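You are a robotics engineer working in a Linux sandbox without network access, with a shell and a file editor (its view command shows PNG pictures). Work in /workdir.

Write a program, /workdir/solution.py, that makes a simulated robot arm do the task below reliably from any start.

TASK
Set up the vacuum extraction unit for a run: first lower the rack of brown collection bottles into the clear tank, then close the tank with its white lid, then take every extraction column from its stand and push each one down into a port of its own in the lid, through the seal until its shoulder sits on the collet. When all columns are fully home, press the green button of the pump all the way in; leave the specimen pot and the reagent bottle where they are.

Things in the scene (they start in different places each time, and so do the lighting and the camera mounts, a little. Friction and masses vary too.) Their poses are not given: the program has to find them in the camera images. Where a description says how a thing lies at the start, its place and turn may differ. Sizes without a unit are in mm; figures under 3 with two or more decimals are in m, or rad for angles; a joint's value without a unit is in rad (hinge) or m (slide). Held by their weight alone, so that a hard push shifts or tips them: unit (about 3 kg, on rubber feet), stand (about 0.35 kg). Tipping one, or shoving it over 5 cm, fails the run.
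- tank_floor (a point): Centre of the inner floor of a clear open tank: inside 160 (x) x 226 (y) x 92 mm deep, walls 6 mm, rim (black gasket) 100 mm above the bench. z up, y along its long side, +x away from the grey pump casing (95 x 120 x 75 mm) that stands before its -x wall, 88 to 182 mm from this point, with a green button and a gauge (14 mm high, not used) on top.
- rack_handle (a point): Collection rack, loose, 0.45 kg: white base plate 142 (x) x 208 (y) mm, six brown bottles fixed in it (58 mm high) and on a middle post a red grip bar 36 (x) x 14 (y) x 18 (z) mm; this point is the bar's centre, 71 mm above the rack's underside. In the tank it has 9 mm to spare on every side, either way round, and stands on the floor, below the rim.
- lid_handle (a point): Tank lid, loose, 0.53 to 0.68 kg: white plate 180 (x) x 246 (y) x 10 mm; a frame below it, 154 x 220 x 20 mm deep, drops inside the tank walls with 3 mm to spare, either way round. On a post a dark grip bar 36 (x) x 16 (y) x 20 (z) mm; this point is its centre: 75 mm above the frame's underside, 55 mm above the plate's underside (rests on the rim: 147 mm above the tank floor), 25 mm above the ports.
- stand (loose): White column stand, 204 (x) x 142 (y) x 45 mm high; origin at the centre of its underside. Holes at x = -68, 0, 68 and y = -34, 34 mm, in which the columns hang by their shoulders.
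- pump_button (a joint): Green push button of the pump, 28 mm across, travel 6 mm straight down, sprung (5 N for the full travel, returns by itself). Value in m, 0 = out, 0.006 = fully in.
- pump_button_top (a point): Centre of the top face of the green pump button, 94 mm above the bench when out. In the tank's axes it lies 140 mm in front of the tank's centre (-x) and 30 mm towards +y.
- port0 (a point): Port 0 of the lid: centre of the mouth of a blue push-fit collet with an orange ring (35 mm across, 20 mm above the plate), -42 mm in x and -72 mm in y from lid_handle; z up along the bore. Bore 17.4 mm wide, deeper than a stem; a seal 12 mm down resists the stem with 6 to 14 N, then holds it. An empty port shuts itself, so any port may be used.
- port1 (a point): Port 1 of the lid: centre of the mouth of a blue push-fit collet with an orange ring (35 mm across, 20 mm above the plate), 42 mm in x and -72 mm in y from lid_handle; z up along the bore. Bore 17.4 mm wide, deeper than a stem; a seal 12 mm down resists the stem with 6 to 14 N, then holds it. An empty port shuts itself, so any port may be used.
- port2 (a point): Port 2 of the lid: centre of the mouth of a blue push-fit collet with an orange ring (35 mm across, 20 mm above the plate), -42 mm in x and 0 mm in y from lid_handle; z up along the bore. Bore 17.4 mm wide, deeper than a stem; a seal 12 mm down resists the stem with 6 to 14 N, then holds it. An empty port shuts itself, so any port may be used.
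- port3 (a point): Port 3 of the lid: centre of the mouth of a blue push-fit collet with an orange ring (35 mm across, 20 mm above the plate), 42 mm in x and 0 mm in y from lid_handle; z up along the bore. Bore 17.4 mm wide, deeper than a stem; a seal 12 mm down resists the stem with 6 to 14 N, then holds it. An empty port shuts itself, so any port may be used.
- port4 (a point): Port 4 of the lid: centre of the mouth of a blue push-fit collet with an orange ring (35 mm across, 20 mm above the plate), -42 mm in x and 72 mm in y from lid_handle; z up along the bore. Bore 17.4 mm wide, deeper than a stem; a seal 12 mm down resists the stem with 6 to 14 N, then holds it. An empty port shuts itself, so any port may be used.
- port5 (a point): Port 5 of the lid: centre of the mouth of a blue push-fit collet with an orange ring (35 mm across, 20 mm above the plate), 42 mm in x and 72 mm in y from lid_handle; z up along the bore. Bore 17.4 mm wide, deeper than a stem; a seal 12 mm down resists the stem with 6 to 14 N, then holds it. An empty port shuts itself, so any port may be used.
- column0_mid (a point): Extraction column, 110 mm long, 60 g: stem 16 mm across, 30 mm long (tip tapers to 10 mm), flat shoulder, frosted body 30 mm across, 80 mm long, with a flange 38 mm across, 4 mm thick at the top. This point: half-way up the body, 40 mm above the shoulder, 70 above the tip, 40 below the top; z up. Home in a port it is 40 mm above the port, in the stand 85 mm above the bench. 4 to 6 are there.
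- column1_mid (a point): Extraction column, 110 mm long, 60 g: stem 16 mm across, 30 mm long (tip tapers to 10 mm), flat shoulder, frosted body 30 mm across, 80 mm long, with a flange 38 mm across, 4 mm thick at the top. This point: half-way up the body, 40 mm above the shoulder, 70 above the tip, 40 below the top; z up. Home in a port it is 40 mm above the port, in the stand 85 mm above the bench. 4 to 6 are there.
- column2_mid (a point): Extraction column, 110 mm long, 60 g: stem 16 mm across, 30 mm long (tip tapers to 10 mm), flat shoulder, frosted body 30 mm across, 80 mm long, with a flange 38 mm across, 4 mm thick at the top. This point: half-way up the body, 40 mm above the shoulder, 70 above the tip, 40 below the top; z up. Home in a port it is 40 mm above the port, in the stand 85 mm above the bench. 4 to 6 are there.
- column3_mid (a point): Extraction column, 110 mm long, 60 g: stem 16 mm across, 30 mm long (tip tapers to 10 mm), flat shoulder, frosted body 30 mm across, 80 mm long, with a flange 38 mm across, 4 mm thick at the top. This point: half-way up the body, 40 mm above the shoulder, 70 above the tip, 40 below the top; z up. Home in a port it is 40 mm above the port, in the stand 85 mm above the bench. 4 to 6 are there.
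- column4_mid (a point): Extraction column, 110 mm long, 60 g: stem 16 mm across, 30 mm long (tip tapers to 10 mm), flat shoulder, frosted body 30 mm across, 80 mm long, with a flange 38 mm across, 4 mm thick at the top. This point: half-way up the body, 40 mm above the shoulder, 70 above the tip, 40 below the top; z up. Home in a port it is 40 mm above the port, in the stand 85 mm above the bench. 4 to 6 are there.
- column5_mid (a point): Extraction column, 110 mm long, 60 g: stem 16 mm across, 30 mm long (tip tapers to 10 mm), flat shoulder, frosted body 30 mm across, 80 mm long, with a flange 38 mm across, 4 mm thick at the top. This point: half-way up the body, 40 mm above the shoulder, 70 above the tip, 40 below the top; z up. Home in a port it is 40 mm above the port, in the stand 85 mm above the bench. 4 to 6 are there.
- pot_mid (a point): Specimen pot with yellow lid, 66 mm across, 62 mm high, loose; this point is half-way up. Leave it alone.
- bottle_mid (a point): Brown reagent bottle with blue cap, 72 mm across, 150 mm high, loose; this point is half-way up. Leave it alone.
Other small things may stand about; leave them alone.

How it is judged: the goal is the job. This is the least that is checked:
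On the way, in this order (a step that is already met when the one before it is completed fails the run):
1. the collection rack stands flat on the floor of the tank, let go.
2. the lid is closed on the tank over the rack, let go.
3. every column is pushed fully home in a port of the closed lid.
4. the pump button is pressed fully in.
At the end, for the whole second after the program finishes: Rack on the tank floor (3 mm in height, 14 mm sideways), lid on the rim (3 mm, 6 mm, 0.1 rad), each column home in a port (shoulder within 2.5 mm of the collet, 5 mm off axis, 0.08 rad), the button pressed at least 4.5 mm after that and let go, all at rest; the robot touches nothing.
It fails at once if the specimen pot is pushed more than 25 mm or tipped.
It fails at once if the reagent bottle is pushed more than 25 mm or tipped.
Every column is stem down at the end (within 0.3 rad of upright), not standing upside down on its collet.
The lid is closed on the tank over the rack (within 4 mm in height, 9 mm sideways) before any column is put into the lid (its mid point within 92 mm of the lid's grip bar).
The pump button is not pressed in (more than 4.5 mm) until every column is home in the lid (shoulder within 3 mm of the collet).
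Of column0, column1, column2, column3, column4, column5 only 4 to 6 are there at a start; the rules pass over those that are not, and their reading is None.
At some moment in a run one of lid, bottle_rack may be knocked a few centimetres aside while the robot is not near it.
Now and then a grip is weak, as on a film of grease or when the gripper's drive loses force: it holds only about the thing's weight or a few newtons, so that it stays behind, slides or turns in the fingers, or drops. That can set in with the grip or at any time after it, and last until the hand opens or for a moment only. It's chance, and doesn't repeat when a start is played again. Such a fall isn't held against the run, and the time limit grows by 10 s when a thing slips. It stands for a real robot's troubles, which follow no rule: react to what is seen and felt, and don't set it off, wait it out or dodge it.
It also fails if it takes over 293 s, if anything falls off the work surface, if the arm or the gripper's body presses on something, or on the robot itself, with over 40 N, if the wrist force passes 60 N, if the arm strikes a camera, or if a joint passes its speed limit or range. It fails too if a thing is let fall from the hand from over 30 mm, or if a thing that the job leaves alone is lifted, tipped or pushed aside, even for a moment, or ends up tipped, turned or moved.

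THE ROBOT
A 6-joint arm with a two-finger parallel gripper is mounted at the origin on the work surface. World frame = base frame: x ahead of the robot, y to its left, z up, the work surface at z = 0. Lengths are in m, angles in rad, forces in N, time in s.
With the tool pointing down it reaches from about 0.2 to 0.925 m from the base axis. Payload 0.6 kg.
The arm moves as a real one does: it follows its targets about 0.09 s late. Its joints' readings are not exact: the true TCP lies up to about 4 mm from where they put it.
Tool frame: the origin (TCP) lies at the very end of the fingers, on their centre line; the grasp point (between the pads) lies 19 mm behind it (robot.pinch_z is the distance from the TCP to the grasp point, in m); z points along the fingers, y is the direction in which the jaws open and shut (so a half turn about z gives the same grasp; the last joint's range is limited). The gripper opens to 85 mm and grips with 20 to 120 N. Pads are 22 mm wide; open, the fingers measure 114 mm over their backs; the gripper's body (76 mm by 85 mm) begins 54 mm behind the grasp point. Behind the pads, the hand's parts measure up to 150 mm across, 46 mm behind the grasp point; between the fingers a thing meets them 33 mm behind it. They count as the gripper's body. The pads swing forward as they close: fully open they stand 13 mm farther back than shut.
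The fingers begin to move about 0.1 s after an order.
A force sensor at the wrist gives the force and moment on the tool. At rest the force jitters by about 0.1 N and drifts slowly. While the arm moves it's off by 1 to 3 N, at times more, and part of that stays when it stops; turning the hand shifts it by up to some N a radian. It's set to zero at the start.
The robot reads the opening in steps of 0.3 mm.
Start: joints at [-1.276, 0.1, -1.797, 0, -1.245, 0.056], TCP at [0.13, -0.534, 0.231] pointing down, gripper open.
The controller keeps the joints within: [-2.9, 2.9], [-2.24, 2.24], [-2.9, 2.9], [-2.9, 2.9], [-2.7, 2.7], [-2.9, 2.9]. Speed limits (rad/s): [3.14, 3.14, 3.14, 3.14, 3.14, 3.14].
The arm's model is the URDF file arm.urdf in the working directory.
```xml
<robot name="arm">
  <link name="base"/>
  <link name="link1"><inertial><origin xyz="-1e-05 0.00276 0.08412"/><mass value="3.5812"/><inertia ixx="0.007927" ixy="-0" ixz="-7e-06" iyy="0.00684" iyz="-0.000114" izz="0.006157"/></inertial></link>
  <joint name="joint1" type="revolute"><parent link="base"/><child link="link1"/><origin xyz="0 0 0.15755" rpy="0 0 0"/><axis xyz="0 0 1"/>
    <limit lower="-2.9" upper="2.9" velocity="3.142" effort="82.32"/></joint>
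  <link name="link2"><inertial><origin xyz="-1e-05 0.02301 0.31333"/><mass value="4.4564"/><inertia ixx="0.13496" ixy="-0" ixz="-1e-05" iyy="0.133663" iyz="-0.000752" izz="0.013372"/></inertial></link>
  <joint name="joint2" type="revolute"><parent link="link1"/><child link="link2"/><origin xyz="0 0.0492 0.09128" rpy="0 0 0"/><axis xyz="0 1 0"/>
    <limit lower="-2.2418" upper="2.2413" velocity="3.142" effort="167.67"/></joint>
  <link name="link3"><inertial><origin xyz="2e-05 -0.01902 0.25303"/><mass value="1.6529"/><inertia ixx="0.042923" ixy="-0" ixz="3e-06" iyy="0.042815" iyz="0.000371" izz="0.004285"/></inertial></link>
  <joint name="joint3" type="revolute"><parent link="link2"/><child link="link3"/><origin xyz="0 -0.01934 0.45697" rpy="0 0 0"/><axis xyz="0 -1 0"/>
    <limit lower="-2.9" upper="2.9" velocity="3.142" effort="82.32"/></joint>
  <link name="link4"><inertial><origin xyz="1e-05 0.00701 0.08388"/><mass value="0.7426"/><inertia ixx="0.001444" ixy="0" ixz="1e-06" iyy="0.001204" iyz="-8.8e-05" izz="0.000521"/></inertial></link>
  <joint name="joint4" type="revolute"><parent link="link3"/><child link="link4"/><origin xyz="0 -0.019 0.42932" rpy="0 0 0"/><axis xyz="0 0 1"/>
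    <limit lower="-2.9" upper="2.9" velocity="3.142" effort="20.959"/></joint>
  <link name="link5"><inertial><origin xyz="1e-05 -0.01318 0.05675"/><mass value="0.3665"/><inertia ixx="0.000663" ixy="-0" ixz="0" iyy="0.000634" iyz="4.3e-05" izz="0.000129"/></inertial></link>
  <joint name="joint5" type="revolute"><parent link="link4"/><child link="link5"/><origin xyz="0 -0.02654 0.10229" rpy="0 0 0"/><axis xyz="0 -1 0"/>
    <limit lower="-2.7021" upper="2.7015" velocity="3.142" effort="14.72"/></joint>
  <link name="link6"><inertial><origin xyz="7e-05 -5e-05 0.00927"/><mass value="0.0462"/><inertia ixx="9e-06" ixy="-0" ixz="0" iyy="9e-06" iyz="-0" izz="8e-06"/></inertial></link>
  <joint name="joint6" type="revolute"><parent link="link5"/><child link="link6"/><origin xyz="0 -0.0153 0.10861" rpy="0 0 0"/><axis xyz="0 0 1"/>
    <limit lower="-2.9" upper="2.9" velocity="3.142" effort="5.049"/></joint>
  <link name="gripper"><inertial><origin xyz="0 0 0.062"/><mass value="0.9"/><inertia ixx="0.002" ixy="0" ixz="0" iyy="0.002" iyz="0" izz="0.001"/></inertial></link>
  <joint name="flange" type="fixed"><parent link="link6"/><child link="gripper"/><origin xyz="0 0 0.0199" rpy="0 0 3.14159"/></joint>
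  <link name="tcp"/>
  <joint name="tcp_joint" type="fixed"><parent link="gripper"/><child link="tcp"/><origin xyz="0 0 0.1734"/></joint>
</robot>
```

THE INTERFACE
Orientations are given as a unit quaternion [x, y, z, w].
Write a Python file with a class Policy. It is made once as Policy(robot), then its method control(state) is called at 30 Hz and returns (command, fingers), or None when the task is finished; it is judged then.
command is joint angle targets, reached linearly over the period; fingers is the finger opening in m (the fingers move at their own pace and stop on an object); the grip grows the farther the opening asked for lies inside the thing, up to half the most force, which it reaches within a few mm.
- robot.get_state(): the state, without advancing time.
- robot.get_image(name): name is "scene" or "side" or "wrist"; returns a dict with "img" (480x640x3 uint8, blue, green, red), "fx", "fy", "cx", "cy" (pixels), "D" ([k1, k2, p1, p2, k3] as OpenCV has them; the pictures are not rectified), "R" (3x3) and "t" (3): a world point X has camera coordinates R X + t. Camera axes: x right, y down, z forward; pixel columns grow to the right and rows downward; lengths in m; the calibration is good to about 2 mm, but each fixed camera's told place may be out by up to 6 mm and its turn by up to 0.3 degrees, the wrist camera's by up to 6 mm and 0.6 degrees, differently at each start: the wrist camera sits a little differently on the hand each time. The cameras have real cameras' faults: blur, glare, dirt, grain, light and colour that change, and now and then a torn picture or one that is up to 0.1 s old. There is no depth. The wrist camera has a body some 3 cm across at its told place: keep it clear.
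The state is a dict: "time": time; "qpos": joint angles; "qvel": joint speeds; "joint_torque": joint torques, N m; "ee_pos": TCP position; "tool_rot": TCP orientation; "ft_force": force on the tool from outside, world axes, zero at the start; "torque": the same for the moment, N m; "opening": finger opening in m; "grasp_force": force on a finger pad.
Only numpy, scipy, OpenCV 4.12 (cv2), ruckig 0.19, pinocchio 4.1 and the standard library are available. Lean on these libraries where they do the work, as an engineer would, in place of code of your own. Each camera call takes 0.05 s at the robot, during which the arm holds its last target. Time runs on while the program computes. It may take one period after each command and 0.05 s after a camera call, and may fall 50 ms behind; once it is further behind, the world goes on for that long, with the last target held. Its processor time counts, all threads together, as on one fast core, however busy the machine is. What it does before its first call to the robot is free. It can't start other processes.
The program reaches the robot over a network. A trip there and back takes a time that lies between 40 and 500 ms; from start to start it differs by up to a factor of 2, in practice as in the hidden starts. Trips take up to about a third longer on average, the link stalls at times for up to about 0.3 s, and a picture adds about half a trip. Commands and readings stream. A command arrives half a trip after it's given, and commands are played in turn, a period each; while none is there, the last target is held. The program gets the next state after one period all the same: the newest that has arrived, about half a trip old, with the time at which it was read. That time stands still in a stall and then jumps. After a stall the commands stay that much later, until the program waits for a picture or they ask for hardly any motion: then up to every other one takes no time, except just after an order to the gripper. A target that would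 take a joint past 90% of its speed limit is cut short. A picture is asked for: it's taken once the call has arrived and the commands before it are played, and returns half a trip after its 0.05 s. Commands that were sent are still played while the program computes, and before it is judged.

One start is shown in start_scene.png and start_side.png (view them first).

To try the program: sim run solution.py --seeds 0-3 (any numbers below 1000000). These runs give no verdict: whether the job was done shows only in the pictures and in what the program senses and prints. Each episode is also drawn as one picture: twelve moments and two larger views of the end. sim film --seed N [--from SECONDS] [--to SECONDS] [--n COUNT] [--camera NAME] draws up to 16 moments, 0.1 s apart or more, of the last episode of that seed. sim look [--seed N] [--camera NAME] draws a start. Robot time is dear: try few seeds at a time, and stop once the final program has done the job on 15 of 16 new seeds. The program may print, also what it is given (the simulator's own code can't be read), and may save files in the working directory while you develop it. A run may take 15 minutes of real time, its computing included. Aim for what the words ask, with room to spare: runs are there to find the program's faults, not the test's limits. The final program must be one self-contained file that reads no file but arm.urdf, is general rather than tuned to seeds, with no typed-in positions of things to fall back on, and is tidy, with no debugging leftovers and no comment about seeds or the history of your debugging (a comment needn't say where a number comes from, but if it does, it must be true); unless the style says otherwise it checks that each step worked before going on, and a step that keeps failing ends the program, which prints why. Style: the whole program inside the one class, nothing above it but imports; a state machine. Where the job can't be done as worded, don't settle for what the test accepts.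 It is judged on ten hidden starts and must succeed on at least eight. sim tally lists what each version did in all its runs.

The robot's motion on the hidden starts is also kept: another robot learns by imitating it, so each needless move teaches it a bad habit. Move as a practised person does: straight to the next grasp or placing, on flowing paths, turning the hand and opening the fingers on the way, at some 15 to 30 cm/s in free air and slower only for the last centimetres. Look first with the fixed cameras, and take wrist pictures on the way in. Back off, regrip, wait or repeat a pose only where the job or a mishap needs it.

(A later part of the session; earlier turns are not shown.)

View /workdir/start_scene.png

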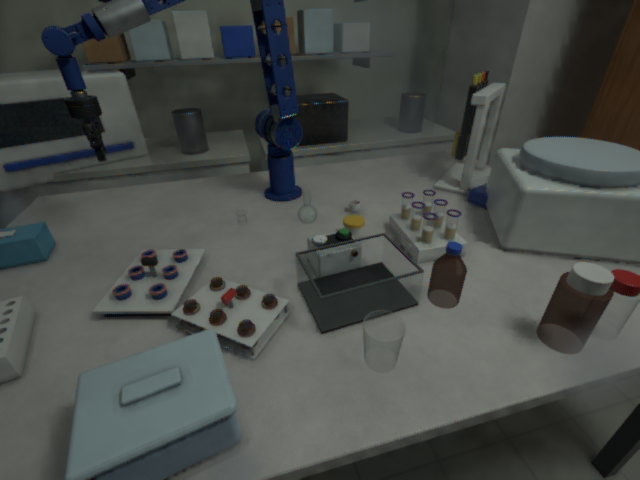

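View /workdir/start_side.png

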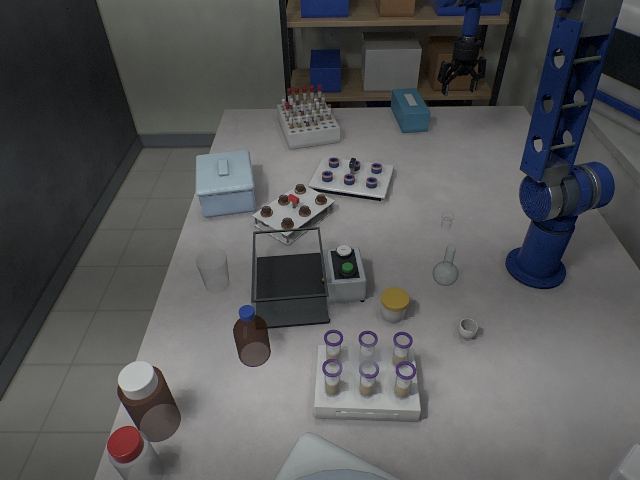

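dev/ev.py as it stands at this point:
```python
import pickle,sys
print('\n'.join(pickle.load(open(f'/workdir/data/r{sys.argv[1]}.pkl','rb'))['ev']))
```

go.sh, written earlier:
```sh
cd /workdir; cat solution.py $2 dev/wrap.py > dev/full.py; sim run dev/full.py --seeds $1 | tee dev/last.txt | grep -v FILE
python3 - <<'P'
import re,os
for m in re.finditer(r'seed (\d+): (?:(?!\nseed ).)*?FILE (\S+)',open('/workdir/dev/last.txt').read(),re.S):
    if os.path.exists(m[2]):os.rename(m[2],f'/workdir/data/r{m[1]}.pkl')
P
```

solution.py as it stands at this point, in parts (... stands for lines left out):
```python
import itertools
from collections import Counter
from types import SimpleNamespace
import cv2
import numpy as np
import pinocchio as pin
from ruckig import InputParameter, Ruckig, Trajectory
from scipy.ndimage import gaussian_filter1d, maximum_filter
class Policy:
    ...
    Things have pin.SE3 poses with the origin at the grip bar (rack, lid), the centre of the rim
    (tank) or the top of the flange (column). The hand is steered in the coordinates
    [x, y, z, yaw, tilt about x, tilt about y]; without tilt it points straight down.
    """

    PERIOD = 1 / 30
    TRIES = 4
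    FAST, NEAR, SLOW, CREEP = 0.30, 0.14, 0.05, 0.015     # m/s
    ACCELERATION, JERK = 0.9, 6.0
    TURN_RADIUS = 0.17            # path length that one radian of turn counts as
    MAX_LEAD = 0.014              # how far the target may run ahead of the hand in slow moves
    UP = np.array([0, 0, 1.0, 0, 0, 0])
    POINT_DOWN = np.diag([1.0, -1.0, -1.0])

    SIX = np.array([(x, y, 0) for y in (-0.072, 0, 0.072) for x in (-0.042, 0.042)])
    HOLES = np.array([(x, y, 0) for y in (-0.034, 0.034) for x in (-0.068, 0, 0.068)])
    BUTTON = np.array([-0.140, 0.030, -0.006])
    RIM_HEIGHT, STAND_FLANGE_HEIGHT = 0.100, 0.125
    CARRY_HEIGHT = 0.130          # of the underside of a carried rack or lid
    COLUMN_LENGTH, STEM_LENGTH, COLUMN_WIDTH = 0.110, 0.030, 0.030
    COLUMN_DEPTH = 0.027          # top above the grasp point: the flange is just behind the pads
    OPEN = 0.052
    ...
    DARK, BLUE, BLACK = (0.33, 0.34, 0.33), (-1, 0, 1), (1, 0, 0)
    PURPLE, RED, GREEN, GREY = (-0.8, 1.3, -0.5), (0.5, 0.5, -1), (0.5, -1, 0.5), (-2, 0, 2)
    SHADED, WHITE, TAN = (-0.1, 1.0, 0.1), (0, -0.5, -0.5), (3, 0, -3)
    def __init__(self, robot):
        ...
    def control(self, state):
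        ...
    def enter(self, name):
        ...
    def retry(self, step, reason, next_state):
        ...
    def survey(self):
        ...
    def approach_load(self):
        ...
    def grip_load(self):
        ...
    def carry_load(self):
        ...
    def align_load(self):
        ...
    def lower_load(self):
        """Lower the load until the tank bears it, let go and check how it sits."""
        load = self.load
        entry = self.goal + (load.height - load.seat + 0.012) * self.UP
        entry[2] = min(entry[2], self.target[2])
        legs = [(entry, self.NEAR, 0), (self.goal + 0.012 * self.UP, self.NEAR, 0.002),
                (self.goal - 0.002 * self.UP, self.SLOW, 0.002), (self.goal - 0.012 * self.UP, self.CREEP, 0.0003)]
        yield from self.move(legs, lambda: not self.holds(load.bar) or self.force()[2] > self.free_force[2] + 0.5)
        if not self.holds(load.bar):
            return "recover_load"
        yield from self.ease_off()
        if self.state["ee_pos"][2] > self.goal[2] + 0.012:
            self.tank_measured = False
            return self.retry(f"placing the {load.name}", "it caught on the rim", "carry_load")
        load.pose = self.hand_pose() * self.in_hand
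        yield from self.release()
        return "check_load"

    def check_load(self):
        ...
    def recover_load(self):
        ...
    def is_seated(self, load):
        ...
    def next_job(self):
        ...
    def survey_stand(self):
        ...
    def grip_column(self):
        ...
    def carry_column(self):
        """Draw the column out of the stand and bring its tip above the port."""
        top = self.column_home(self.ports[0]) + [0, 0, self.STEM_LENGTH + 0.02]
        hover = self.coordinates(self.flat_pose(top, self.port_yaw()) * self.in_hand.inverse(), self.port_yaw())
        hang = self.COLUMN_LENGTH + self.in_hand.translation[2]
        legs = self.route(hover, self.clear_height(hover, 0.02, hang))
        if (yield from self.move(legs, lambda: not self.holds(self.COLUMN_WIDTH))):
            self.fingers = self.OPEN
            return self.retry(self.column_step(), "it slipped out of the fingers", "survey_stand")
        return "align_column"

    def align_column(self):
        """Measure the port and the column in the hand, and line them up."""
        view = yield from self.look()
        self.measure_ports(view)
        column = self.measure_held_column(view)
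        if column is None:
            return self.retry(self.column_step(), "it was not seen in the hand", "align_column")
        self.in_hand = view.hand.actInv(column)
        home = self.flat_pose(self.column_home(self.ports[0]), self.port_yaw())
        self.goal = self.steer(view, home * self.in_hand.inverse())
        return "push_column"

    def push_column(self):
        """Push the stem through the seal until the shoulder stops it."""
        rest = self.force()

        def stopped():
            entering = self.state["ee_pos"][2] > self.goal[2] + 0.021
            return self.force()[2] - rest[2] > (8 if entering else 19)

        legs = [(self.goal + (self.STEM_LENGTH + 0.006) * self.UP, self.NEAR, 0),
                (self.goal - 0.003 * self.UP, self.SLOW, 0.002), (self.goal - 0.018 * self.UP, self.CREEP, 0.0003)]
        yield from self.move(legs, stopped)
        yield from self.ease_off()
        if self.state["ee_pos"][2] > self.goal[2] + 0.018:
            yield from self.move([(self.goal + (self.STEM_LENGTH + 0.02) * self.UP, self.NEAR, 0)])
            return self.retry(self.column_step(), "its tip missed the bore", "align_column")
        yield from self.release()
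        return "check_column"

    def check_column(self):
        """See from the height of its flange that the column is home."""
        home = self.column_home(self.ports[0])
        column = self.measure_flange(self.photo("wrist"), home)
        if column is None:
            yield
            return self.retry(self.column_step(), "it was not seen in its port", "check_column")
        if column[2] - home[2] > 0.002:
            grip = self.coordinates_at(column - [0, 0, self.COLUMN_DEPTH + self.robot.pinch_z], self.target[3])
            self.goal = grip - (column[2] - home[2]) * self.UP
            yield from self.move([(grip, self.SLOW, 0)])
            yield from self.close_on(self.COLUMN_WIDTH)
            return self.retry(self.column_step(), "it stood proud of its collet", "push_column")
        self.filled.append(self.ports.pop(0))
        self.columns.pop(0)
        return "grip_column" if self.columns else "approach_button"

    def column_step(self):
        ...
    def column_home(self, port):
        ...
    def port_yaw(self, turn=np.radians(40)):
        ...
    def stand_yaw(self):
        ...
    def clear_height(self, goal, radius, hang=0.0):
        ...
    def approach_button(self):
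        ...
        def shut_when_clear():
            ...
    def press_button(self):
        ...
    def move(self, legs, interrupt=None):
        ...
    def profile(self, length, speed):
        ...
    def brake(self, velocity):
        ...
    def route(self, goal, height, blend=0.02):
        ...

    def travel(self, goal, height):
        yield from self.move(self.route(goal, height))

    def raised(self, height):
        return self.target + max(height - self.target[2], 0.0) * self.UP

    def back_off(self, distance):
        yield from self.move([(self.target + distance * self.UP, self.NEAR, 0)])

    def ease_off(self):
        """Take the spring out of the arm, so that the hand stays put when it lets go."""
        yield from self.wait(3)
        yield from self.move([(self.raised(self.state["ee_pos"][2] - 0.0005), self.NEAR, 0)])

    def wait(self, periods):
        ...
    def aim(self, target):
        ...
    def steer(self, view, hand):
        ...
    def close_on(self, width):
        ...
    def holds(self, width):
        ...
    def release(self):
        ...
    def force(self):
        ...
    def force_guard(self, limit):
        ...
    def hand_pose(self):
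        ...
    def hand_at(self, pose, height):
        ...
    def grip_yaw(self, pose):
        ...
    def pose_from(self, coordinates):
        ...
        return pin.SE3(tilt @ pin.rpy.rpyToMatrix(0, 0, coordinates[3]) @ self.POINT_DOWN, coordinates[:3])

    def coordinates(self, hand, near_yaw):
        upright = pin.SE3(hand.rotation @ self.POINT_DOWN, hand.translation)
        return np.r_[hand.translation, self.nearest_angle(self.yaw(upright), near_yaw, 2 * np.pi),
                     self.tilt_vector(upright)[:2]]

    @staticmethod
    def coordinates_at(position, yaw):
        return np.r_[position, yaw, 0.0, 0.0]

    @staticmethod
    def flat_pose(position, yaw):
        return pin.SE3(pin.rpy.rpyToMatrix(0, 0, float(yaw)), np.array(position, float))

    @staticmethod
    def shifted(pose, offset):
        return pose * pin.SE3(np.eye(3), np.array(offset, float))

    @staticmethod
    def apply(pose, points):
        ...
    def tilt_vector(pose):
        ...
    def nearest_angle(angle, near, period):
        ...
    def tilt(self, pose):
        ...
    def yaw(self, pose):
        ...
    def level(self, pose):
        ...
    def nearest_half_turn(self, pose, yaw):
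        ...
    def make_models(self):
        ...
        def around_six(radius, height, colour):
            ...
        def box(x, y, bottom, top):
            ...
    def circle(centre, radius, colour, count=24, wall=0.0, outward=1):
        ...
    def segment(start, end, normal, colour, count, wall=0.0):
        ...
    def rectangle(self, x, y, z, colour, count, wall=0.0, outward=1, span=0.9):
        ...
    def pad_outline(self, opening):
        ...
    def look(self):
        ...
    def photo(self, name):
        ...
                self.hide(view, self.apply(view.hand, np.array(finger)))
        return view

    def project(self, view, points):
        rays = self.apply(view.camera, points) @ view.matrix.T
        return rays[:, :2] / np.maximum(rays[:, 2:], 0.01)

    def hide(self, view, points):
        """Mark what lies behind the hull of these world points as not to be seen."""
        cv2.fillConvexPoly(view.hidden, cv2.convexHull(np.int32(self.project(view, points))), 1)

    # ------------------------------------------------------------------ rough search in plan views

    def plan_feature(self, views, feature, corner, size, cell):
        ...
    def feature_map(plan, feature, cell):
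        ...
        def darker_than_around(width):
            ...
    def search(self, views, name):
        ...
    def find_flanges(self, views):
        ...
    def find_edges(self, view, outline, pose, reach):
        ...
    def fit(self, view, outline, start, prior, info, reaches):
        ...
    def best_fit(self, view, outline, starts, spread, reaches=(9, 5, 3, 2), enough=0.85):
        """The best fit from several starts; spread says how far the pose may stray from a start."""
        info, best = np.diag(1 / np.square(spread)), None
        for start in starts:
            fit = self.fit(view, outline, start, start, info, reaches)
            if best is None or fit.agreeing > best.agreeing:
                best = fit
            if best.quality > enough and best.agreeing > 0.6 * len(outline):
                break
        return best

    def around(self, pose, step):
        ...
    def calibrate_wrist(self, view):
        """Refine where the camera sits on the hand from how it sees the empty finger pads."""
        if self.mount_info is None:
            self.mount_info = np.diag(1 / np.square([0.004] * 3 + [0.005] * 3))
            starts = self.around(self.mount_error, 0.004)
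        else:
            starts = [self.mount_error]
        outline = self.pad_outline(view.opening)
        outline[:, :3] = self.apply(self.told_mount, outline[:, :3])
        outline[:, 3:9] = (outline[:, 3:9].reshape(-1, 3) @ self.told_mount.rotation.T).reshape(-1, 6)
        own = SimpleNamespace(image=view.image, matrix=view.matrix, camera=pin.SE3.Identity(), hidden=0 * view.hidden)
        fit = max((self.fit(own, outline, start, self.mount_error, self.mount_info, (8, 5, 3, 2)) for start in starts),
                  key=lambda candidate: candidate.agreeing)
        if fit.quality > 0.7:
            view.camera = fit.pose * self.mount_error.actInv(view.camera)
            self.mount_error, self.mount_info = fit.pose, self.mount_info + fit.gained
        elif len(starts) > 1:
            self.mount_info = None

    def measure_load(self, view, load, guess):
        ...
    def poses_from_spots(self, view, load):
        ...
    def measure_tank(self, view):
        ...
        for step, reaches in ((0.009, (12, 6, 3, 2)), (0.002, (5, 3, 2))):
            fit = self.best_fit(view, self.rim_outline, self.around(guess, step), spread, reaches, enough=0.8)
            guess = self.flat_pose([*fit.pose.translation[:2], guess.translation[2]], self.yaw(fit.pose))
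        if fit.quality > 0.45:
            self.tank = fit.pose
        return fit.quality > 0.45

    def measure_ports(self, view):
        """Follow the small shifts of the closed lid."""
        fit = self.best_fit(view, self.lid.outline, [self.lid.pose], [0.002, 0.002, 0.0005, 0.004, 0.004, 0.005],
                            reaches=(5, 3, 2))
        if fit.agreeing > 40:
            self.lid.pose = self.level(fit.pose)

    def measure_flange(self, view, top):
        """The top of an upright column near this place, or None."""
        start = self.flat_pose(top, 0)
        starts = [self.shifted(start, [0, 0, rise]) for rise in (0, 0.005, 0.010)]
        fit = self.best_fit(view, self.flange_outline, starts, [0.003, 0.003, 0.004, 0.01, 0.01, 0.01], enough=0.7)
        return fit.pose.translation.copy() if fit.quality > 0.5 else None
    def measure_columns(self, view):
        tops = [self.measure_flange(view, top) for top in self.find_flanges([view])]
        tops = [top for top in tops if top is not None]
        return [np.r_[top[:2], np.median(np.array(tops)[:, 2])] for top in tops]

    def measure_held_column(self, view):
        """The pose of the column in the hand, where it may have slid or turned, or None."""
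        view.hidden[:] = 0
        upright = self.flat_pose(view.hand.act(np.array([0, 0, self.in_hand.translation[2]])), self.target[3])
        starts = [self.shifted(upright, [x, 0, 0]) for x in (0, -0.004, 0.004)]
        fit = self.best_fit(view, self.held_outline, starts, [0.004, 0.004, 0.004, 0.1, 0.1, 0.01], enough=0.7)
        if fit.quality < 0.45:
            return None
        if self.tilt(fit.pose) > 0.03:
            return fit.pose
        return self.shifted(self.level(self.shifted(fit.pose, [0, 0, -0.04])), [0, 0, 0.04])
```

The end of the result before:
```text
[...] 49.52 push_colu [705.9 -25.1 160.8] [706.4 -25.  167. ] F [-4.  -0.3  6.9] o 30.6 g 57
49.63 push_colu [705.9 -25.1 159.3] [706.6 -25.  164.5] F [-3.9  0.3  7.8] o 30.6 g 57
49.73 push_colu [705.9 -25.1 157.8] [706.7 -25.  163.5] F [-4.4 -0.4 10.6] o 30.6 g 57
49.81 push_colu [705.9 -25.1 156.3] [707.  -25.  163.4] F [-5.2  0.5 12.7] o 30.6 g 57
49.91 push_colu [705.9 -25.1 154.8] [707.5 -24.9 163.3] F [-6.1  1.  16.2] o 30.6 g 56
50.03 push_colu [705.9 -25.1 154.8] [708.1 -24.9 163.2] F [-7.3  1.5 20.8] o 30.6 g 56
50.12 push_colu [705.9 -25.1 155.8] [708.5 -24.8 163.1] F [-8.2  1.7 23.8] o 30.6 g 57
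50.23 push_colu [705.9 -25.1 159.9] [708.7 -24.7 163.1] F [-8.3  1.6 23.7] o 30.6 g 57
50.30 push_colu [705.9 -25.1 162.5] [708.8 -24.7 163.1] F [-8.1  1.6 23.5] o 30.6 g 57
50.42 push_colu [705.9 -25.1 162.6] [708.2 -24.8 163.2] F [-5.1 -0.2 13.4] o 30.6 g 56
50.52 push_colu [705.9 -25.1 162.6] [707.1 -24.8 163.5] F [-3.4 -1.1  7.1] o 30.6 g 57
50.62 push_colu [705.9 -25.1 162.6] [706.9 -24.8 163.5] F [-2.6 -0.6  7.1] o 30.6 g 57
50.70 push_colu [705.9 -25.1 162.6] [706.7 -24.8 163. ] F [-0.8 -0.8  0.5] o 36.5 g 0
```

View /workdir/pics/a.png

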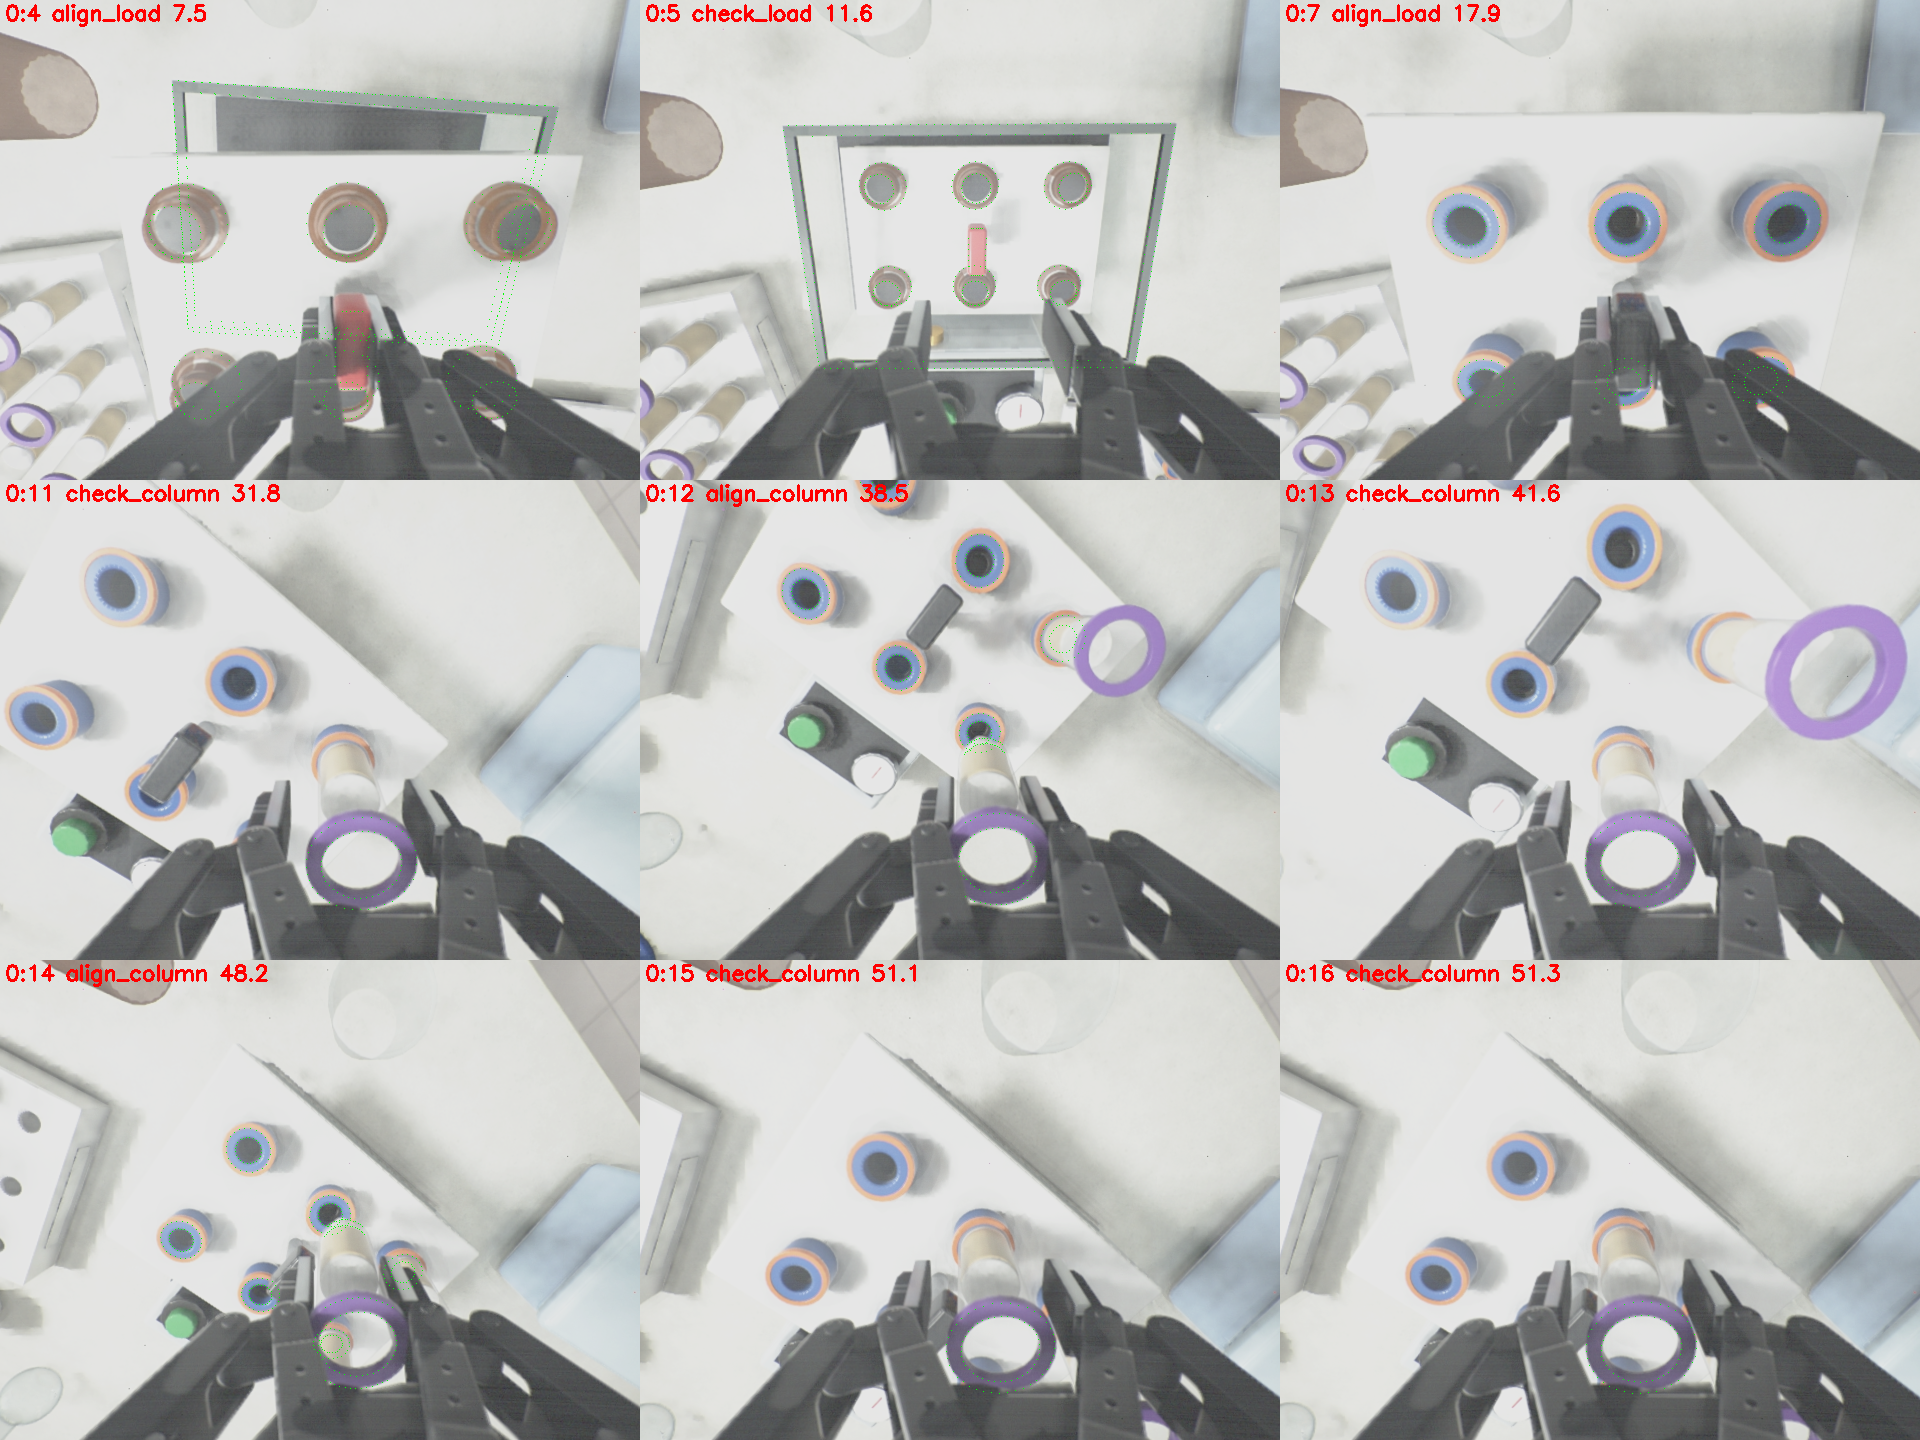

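```bash
cd /workdir; cat > dev/ed.py <<'E'
class Ed:
    def __init__(s):s.s=open('/workdir/solution.py').read()
    def __call__(s,a,b):
        assert s.s.count(a)==1,(s.s.count(a),a)
        s.s=s.s.replace(a,b)
    def fn(s,name,b):
        import re
        m=re.search(r'    def %s\(.*?(?=\n\n    (def |@|# ---)|\n\Z)'%name,s.s,re.S);s.s=s.s[:m.start()]+b.strip('\n')+s.s[m.end():]
    def save(s):open('/workdir/solution.py','w').write(s.s)
E
cat > dev/e1.py <<'E'
from ed import Ed
r=Ed()
r('''        entry = self.goal + (load.height - load.seat + 0.012) * self.UP
        entry[2] = min(entry[2], self.target[2])
        legs = [(entry, self.NEAR, 0), (self.goal + 0.012 * self.UP, self.NEAR, 0.002),
                (self.goal - 0.002 * self.UP, self.SLOW, 0.002), (self.goal - 0.012 * self.UP, self.CREEP, 0.0003)]
''','''        slow_from = 0.010 if load is self.rack else 0.022
        legs = [(self.over(self.goal), self.NEAR, 0), (self.goal + slow_from * self.UP, self.NEAR, 0.006),
                (self.goal - 0.002 * self.UP, self.SLOW, 0.003), (self.goal - 0.012 * self.UP, self.CREEP, 0.0005)]
''')
r('''        legs = [(self.goal + (self.STEM_LENGTH + 0.006) * self.UP, self.NEAR, 0),
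                (self.goal - 0.003 * self.UP, self.SLOW, 0.002), (self.goal - 0.018 * self.UP, self.CREEP, 0.0003)]
''','''        legs = [(self.over(self.goal), self.SLOW, 0), (self.goal - 0.007 * self.UP, self.SLOW, 0.004),
                (self.goal - 0.019 * self.UP, self.CREEP, 0.0005)]
''')
r('(8 if entering else 19)','(8 if entering else 18)')
r('[0, 0, self.STEM_LENGTH + 0.02]','[0, 0, self.STEM_LENGTH + 0.016]')
r('0.30, 0.14, 0.05, 0.015','0.30, 0.14, 0.05, 0.01')
r('MAX_LEAD = 0.014','MAX_LEAD = 0.016')
r('''        yield from self.wait(3)
''','')
r('''    def back_off(''','''    def over(self, goal):
        return goal + (self.target[2] - goal[2]) * self.UP

    def back_off(''')
r('column = self.measure_flange(self.photo("wrist"), home)','column = self.measure_released_column(self.photo("wrist"), home)')
r.fn('measure_ports','''
    def measure_ports(self, view, held):
        """Follow the shifts of the closed lid within its play, by the ports that no column hides."""
        body = np.vstack([self.circle([0, 0, z], radius, self.DARK, 12)[:, :3] for z, radius in ((0, 0.02), (-0.08, 0.016))])
        for pose in [held] + [self.flat_pose(self.column_home(port), 0) for port in self.filled]:
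            self.hide(view, self.apply(pose, body))
        fit = self.best_fit(view, self.lid.outline, self.around(self.lid.pose, 0.004),
                            [0.003, 0.003, 0.0005, 0.004, 0.004, 0.01], reaches=(6, 4, 3, 2))
        if fit.quality > 0.55:
            self.lid.pose = self.level(fit.pose)
        return fit.quality > 0.55
''')
r('''        self.measure_ports(view)
        column = self.measure_held_column(view)
        if column is None:
            return self.retry(self.column_step(), "it was not seen in the hand", "align_column")
''','''        column = self.measure_held_column(view)
        if column is None or not self.measure_ports(view, column):
            return self.retry(self.column_step(), "it or its port was not seen", "align_column")
''')
r.fn('measure_flange','''
    def measure_released_column(self, view, home):
        """The top of the column that stands between the open fingers, or None."""
        starts = [self.flat_pose(home + [0, 0, rise], self.target[3]) for rise in (0, 0.004, 0.008, 0.012)]
        fit = self.best_fit(self.unmasked(view), self.held_outline, starts, [0.002, 0.002, 0.004, 0.02, 0.02, 0.01],
                            enough=0.7)
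        return fit.pose.translation.copy() if fit.quality > 0.45 else None
''')
r('''        tops = [self.measure_flange(view, top) for top in self.find_flanges([view])]
        tops = [top for top in tops if top is not None]
        return [np.r_[top[:2], np.median(np.array(tops)[:, 2])] for top in tops]''','''        """The tops of the columns in the stand."""
        fits = [self.best_fit(view, self.flange_outline, [self.flat_pose(top, 0)], [0.003] * 3 + [0.01] * 3)
                for top in self.find_flanges([view])]
        tops = np.array([fit.pose.translation for fit in fits if fit.quality > 0.5])
        return [np.r_[top[:2], np.median(tops[:, 2])] for top in tops]''')
r('''        view.hidden[:] = 0
''','')
r('fit = self.best_fit(view, self.held_outline, starts, [0.004, 0.004, 0.004, 0.1, 0.1, 0.01], enough=0.7)','fit = self.best_fit(self.unmasked(view), self.held_outline, starts, [0.004] * 3 + [0.1, 0.1, 0.01], enough=0.7)')
r('''    def hide(self''','''    @staticmethod
    def unmasked(view):
        return SimpleNamespace(**{**vars(view), "hidden": np.zeros_like(view.hidden)})

    def hide(self''')
r('''        own = SimpleNamespace(image=view.image, matrix=view.matrix, camera=pin.SE3.Identity(), hidden=0 * view.hidden)
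''','''        own = self.unmasked(view)
        own.camera = pin.SE3.Identity()
''')
r('''            if best.quality > enough and best.agreeing > 0.6 * len(outline):''','''            if best.quality > enough and best.agreeing > 0.25 * len(outline):''')
r.save()
E
python3 dev/e1.py; bash dev/go.sh 0-3; for i in 0 1 2 3; do python3 dev/ev.py $i | grep -E "ABOVE|held|RETRY|done|button|check_col" | cut -c1-150; done
```

```text
seed 0: ran (87.0 s, 0.37 s of it while the program computed)
  peaks (forces smoothed over 0.04 s; joint_speed as a share of its limit): {'wrist_N': 46.84, 'joint_speed': 0.57}
  printed:
    79.9 Trying the button again: it did not go in to its stop.
    81.9 Trying the button again: it did not go in to its stop.
    83.8 Trying the button again: it did not go in to its stop.
    85.6 Stopped: the button failed 4 times, last because it did not go in to its stop.
seed 1: ran (75.05 s, 0.23 s of it while the program computed)
  peaks (forces smoothed over 0.04 s; joint_speed as a share of its limit): {'wrist_N': 36.4, 'joint_speed': 0.54}
  printed:
    68.4 Trying the button again: it did not go in to its stop.
    70.1 Trying the button again: it did not go in to its stop.
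    71.9 Trying the button again: it did not go in to its stop.
    73.6 Stopped: the button failed 4 times, last because it did not go in to its stop.
seed 2: ran (76.81 s, 0.28 s of it while the program computed)
  peaks (forces smoothed over 0.04 s; joint_speed as a share of its limit): {'wrist_N': 43.42, 'joint_speed': 0.55}
  printed:
    70.1 Trying the button again: it did not go in to its stop.
    71.9 Trying the button again: it did not go in to its stop.
    73.6 Trying the button again: it did not go in to its stop.
    75.4 Stopped: the button failed 4 times, last because it did not go in to its stop.
seed 3: ran (65.33 s, 0.29 s of it while the program computed)
  peaks (forces smoothed over 0.04 s; joint_speed as a share of its limit): {'wrist_N': 39.51, 'joint_speed': 0.53}
  printed:
    58.5 Trying the button again: it did not go in to its stop.
    60.3 Trying the button again: it did not go in to its stop.
    62.0 Trying the button again: it did not go in to its stop.
    63.9 Stopped: the button failed 4 times, last because it did not go in to its stop.
seed 0 drawn, picture: /workdir/pics/film_26_0.png
seed 1 drawn, picture: /workdir/pics/film_26_1.png
seed 2 drawn, picture: /workdir/pics/film_26_2.png
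seed 3 drawn, picture: /workdir/pics/film_26_3.png
4 run
27.5    pic 10 held_outline q 0.84 85 [ 713.5 -100.7  253.8] yaw 44.1 tilt [-3.4 -8. ] hand [  0.1   0.2 -44.6]
30.5 > check_column tcp [ 715.5 -100.   163. ] F [-1.  -1.1 -0. ] open 42.8 g 0 dz -3.1
30.5    pic 11 held_outline q 0.78 79 [ 716.2 -100.5  209.9] yaw 44.1 tilt [13.1  0. ] ABOVE -0.1
37.4    pic 12 held_outline q 0.79 80 [ 630.5 -106.3  254.1] yaw 44.1 tilt [-11.7  -9.9] hand [ -0.7   0.2 -44.8]
39.6 > check_column tcp [ 632.4 -106.9  163.1] F [-1.2 -0.7 -0. ] open 41.5 g 0 dz -3.1
39.6    pic 13 held_outline q 0.77 78 [ 632.5 -108.2  209.8] yaw 44.1 tilt [11.4 -0.9] ABOVE -0.5
46.2    pic 14 held_outline q 0.78 79 [708.  -31.  254.9] yaw 44.1 tilt [ -9.3 -18.8] hand [ -2.    0.1 -45.2]
48.5 > check_column tcp [706.4 -24.8 162.9] F [-1.2 -0.9  0.3] open 40.1 g 0 dz -2.7
48.5    pic 15 held_outline q 0.72 73 [705.3 -26.7 209.9] yaw 44.1 tilt [-2.7 -4.4] ABOVE -0.3
55.0    pic 16 held_outline q 0.83 84 [620.2 -33.8 253.9] yaw 44.1 tilt [10.6  5.3] hand [ -0.4   0.3 -44.6]
57.1 > check_column tcp [621.7 -35.2 163.3] F [-1.2 -0.7 -0.1] open 41.5 g 0 dz -3.0
57.1    pic 17 held_outline q 0.81 82 [622.  -35.5 209.7] yaw 44.1 tilt [9.3 1.2] ABOVE -0.5
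63.5    pic 18 held_outline q 0.81 82 [697.5  41.5 253.7] yaw 44.1 tilt [ 0.5 -1.1] hand [ -1.7   0.4 -44.2]
66.0 > check_column tcp [699.7  46.4 162.8] F [-0.8 -1.1  0.3] open 45.1 g 0 dz -3.6
66.0    pic 19 held_outline q 0.71 72 [698.8  44.2 209.5] yaw 44.1 tilt [ 8.  -0.5] ABOVE -0.5
72.6    pic 20 held_outline q 0.79 80 [612.3  37.2 254.2] yaw 44.1 tilt [ -3.5 -12.7] hand [ -2.2   0.3 -44.5]
74.8 > check_column tcp [615.7  39.2 163. ] F [-1.3 -1.   0.4] open 45.1 g 0 dz -3.1
74.8    pic 21 held_outline q 0.70 71 [615.   36.5 210.2] yaw 44.1 tilt [13.  -2.4] ABOVE 0.1
74.8 > approach_button tcp [615.7  39.2 163. ] F [-1.3 -1.   0.4] open 45.1 g 0
77.5    pic 23 button_outline q 0.97 39 [523.8 -15.4  92.7] yaw 0.0 tilt [-0.2 -0.1]
77.5 > press_button tcp [523.6 -11.8 163.4] F [-0.3 -1.4 -0.2] open 0.0 g 0
79.9 RETRY the button it did not go in to its stop press_button
79.9 > press_button tcp [522.6 -15.6 105.3] F [-0.7 -0.9  0.1] open 0.0 g 0
81.9 RETRY the button it did not go in to its stop press_button
81.9 > press_button tcp [522.9 -15.5 116.3] F [-0.4 -1.6 -0.3] open 0.0 g 0
83.8 RETRY the button it did not go in to its stop press_button
83.8 > press_button tcp [523.6 -15.5 128. ] F [-0.3 -2.   0.7] open 0.0 g 0
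85.6 RETRY the button it did not go in to its stop press_button
25.6    pic 10 held_outline q 0.81 82 [ 605.7 -120.4  254.3] yaw 35.7 tilt [ 0.1 -7.7] hand [  0.4   0.  -44.9]
28.0 > check_column tcp [ 606.6 -122.4  163.4] F [-0.2  1.4 -0. ] open 40.1 g 0 dz -2.6
28.0    pic 11 held_outline q 0.82 83 [ 607.4 -122.1  209.8] yaw 35.7 tilt [ 8.7 -7.2] ABOVE -0.5
34.7    pic 12 held_outline q 0.84 85 [695.4 -56.  254.6] yaw 35.7 tilt [-4.  -7.3] hand [ -0.   -0.  -44.9]
36.9 > check_column tcp [695.6 -54.3 163.3] F [0.  1.1 0. ] open 42.8 g 0 dz -2.5
36.9    pic 13 held_outline q 0.77 78 [695.6 -55.4 209.3] yaw 35.7 tilt [ 9.2 -5.7] ABOVE -0.8
43.7    pic 14 held_outline q 0.76 77 [700.   17.4 254.5] yaw 35.7 tilt [ 1.3 -6.7] hand [  0.1   0.1 -45.2]
45.9 > check_column tcp [699.4  17.7 163. ] F [-0.3  1.  -0.2] open 41.5 g 0 dz -2.6
45.9    pic 15 held_outline q 0.72 73 [699.4  17.6 209.9] yaw 35.7 tilt [ 9.5 -3.8] ABOVE -0.3
52.6    pic 16 held_outline q 0.80 81 [608.9 -47.9 254.1] yaw 35.7 tilt [ 0.  -8.5] hand [ -0.9   0.  -44.5]
54.8 > check_column tcp [611.8 -48.8 163.3] F [0.2 0.8 0.2] open 44.1 g 0 dz -2.9
54.8    pic 17 held_outline q 0.83 84 [611.5 -49.6 209.5] yaw 35.7 tilt [10.  -7.5] ABOVE -0.6
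61.5    pic 18 held_outline q 0.76 77 [614.3  21.7 254.6] yaw 35.7 tilt [-3.  -3.4] hand [ -1.8   0.1 -44.9]
63.6 > check_column tcp [617.2  24.4 163.4] F [-0.4  1.3  0.3] open 40.1 g 0 dz -2.2
63.6    pic 19 held_outline q 0.76 77 [616.5  22.9 210.9] yaw 35.7 tilt [ 6.9 -0.4] ABOVE 0.8
63.6 > approach_button tcp [617.2  24.4 163.4] F [-0.4  1.3  0.3] open 40.1 g 0
66.1    pic 21 button_outline q 0.90 36 [514.5 -12.9  93. ] yaw -0.0 tilt [-0.2 -0.1]
66.1 > press_button tcp [514.8 -10.6 163.2] F [-0.9  0.7 -0.1] open 0.0 g 0
68.4 RETRY the button it did not go in to its stop press_button
68.4 > press_button tcp [514.8 -12.9 137.3] F [-0.1  1.   0.1] open 0.0 g 0
70.1 RETRY the button it did not go in to its stop press_button
70.1 > press_button tcp [514.9 -12.9 137.5] F [0.3 0.9 0.6] open 0.0 g 0
71.9 RETRY the button it did not go in to its stop press_button
71.9 > press_button tcp [514.9 -12.9 137.5] F [-0.   1.4  1.5] open 0.0 g 0
73.6 RETRY the button it did not go in to its stop press_button
26.9    pic 10 held_outline q 0.82 83 [581.7 -56.7 253.5] yaw 40.6 tilt [ 0.5 -4. ] hand [ -0.2  -0.  -44.5]
29.1 > check_column tcp [584.7 -57.8 163.8] F [-0.3  0.  -0.2] open 42.8 g 0 dz -3.1
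29.1    pic 11 held_outline q 0.79 80 [584.2 -58.3 209.7] yaw 40.6 tilt [10.6 -5.6] ABOVE -0.8
35.9    pic 12 held_outline q 0.80 81 [665.8  15.2 253.8] yaw 40.6 tilt [-3.7 -7.5] hand [ -1.    0.1 -44.4]
38.2 > check_column tcp [667.2  17.8 163.2] F [-0.4  0.1  0.4] open 44.1 g 0 dz -3.3
38.2    pic 13 held_outline q 0.73 74 [665.9  16.6 209.6] yaw 40.6 tilt [ 6.6 -8.8] ABOVE -0.6
45.1    pic 14 held_outline q 0.80 81 [580.9  15.5 253.4] yaw 40.6 tilt [13.2  4.7] hand [ -1.    0.1 -44.2]
47.5 > check_column tcp [583.5  14.6 163.8] F [-0.5  0.1 -0.2] open 41.5 g 0 dz -3.1
47.5    pic 15 held_outline q 0.75 76 [582.1  14.1 209.5] yaw 40.6 tilt [ 8.1 -5.9] ABOVE -0.8
54.1    pic 16 held_outline q 0.80 81 [663.8  87.  253.7] yaw 40.6 tilt [ 6.  -4.9] hand [ -1.3   0.1 -44.3]
56.5 > check_column tcp [665.   90.7 163.3] F [-0.2  0.7 -0.1] open 45.1 g 0 dz -3.4
56.5    pic 17 held_outline q 0.71 72 [663.6  89.7 209.9] yaw 40.6 tilt [ 3.1 -7.2] ABOVE -0.3
63.1    pic 18 held_outline q 0.75 76 [577.4  87.9 254. ] yaw 40.6 tilt [-2.1 -4.3] hand [ -2.6   0.  -44.6]
65.2 > check_column tcp [582.2  89.1 163.7] F [-0.5  0.6 -0.4] open 40.1 g 0 dz -2.7
65.2    pic 19 held_outline q 0.65 66 [580.1  87.2 210.6] yaw 40.6 tilt [ 6.1 -5.7] ABOVE 0.4
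65.2 > approach_button tcp [582.2  89.1 163.7] F [-0.5  0.6 -0.4] open 40.1 g 0
67.8    pic 21 button_outline q 0.93 37 [482.3  41.5  92.5] yaw 0.0 tilt [-0.1  0. ]
67.8 > press_button tcp [482.2  43.7 163.4] F [-0.5  0.2 -0.6] open 0.0 g 0
70.1 RETRY the button it did not go in to its stop press_button
70.1 > press_button tcp [482.4  41.5 132.3] F [-1.   0.5  0.9] open 0.0 g 0
71.9 RETRY the button it did not go in to its stop press_button
71.9 > press_button tcp [482.5  41.5 134.8] F [-0.5  0.7  0.3] open 0.0 g 0
73.6 RETRY the button it did not go in to its stop press_button
73.6 > press_button tcp [482.5  41.5 133.3] F [-0.4  0.4  0.3] open 0.0 g 0
75.4 RETRY the button it did not go in to its stop press_button
26.7    pic 10 held_outline q 0.78 79 [702.7  80.3 253.9] yaw 31.8 tilt [-4.2 -0.4] hand [  0.9   0.1 -44.8]
28.7 > check_column tcp [702.1  80.5 163.1] F [-0.5  0.1 -0.7] open 41.5 g 0 dz -2.8
28.7    pic 11 held_outline q 0.74 75 [702.3  80.3 209.5] yaw 31.8 tilt [ 6.3 -3.7] ABOVE -0.5
35.0    pic 12 held_outline q 0.78 79 [712.2 151.7 253.5] yaw 31.8 tilt [15.5  7.8] hand [ -0.    0.2 -44.5]
36.9 > check_column tcp [711.9 152.4 163. ] F [-0.3 -0.3  0. ] open 44.1 g 0 dz -3.3
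36.9    pic 13 held_outline q 0.72 73 [711.8 152.5 209.3] yaw 31.8 tilt [ 8.9 -1.8] ABOVE -0.7
43.5    pic 14 held_outline q 0.75 76 [616.8  92.8 253.7] yaw 31.8 tilt [1.3 0.9] hand [ -0.9   0.2 -44.7]
45.5 > check_column tcp [620.1  92.2 163.2] F [-0.6  0.  -0.3] open 41.5 g 0 dz -2.6
45.5    pic 15 held_outline q 0.75 76 [620.   91.2 209.6] yaw 31.8 tilt [8.3 2.6] ABOVE -0.1
51.8    pic 16 held_outline q 0.75 76 [627.1 162.1 253.8] yaw 31.8 tilt [-11.2  -8.6] hand [ -1.6   0.1 -44.8]
53.8 > check_column tcp [629.1 165.2 162.9] F [-0.2 -0.3 -0.2] open 42.8 g 0 dz -2.4
53.8    pic 17 held_outline q 0.69 70 [629.1 164.3 210.1] yaw 31.8 tilt [-6.7  4.2] ABOVE 0.6
53.8 > approach_button tcp [629.1 165.2 162.9] F [-0.2 -0.3 -0.2] open 42.8 g 0
56.3    pic 19 button_outline q 1.00 40 [524.8 133.   92.6] yaw 0.0 tilt [-0.1  0. ]
56.3 > press_button tcp [525.4 135.4 163. ] F [ 0.  -0.2 -0.5] open 0.0 g 0
58.5 RETRY the button it did not go in to its stop press_button
58.5 > press_button tcp [525.3 133.2 139.3] F [-0.2  0.   0.8] open 0.0 g 0
60.3 RETRY the button it did not go in to its stop press_button
60.3 > press_button tcp [524.9 133.  134. ] F [-0.8  0.2 -0.1] open 0.0 g 0
62.0 RETRY the button it did not go in to its stop press_button
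62.0 > press_button tcp [524.2 132.8 121.1] F [ 0.5 -0.7 -0.8] open 0.0 g 0
63.9 RETRY the button it did not go in to its stop press_button
```

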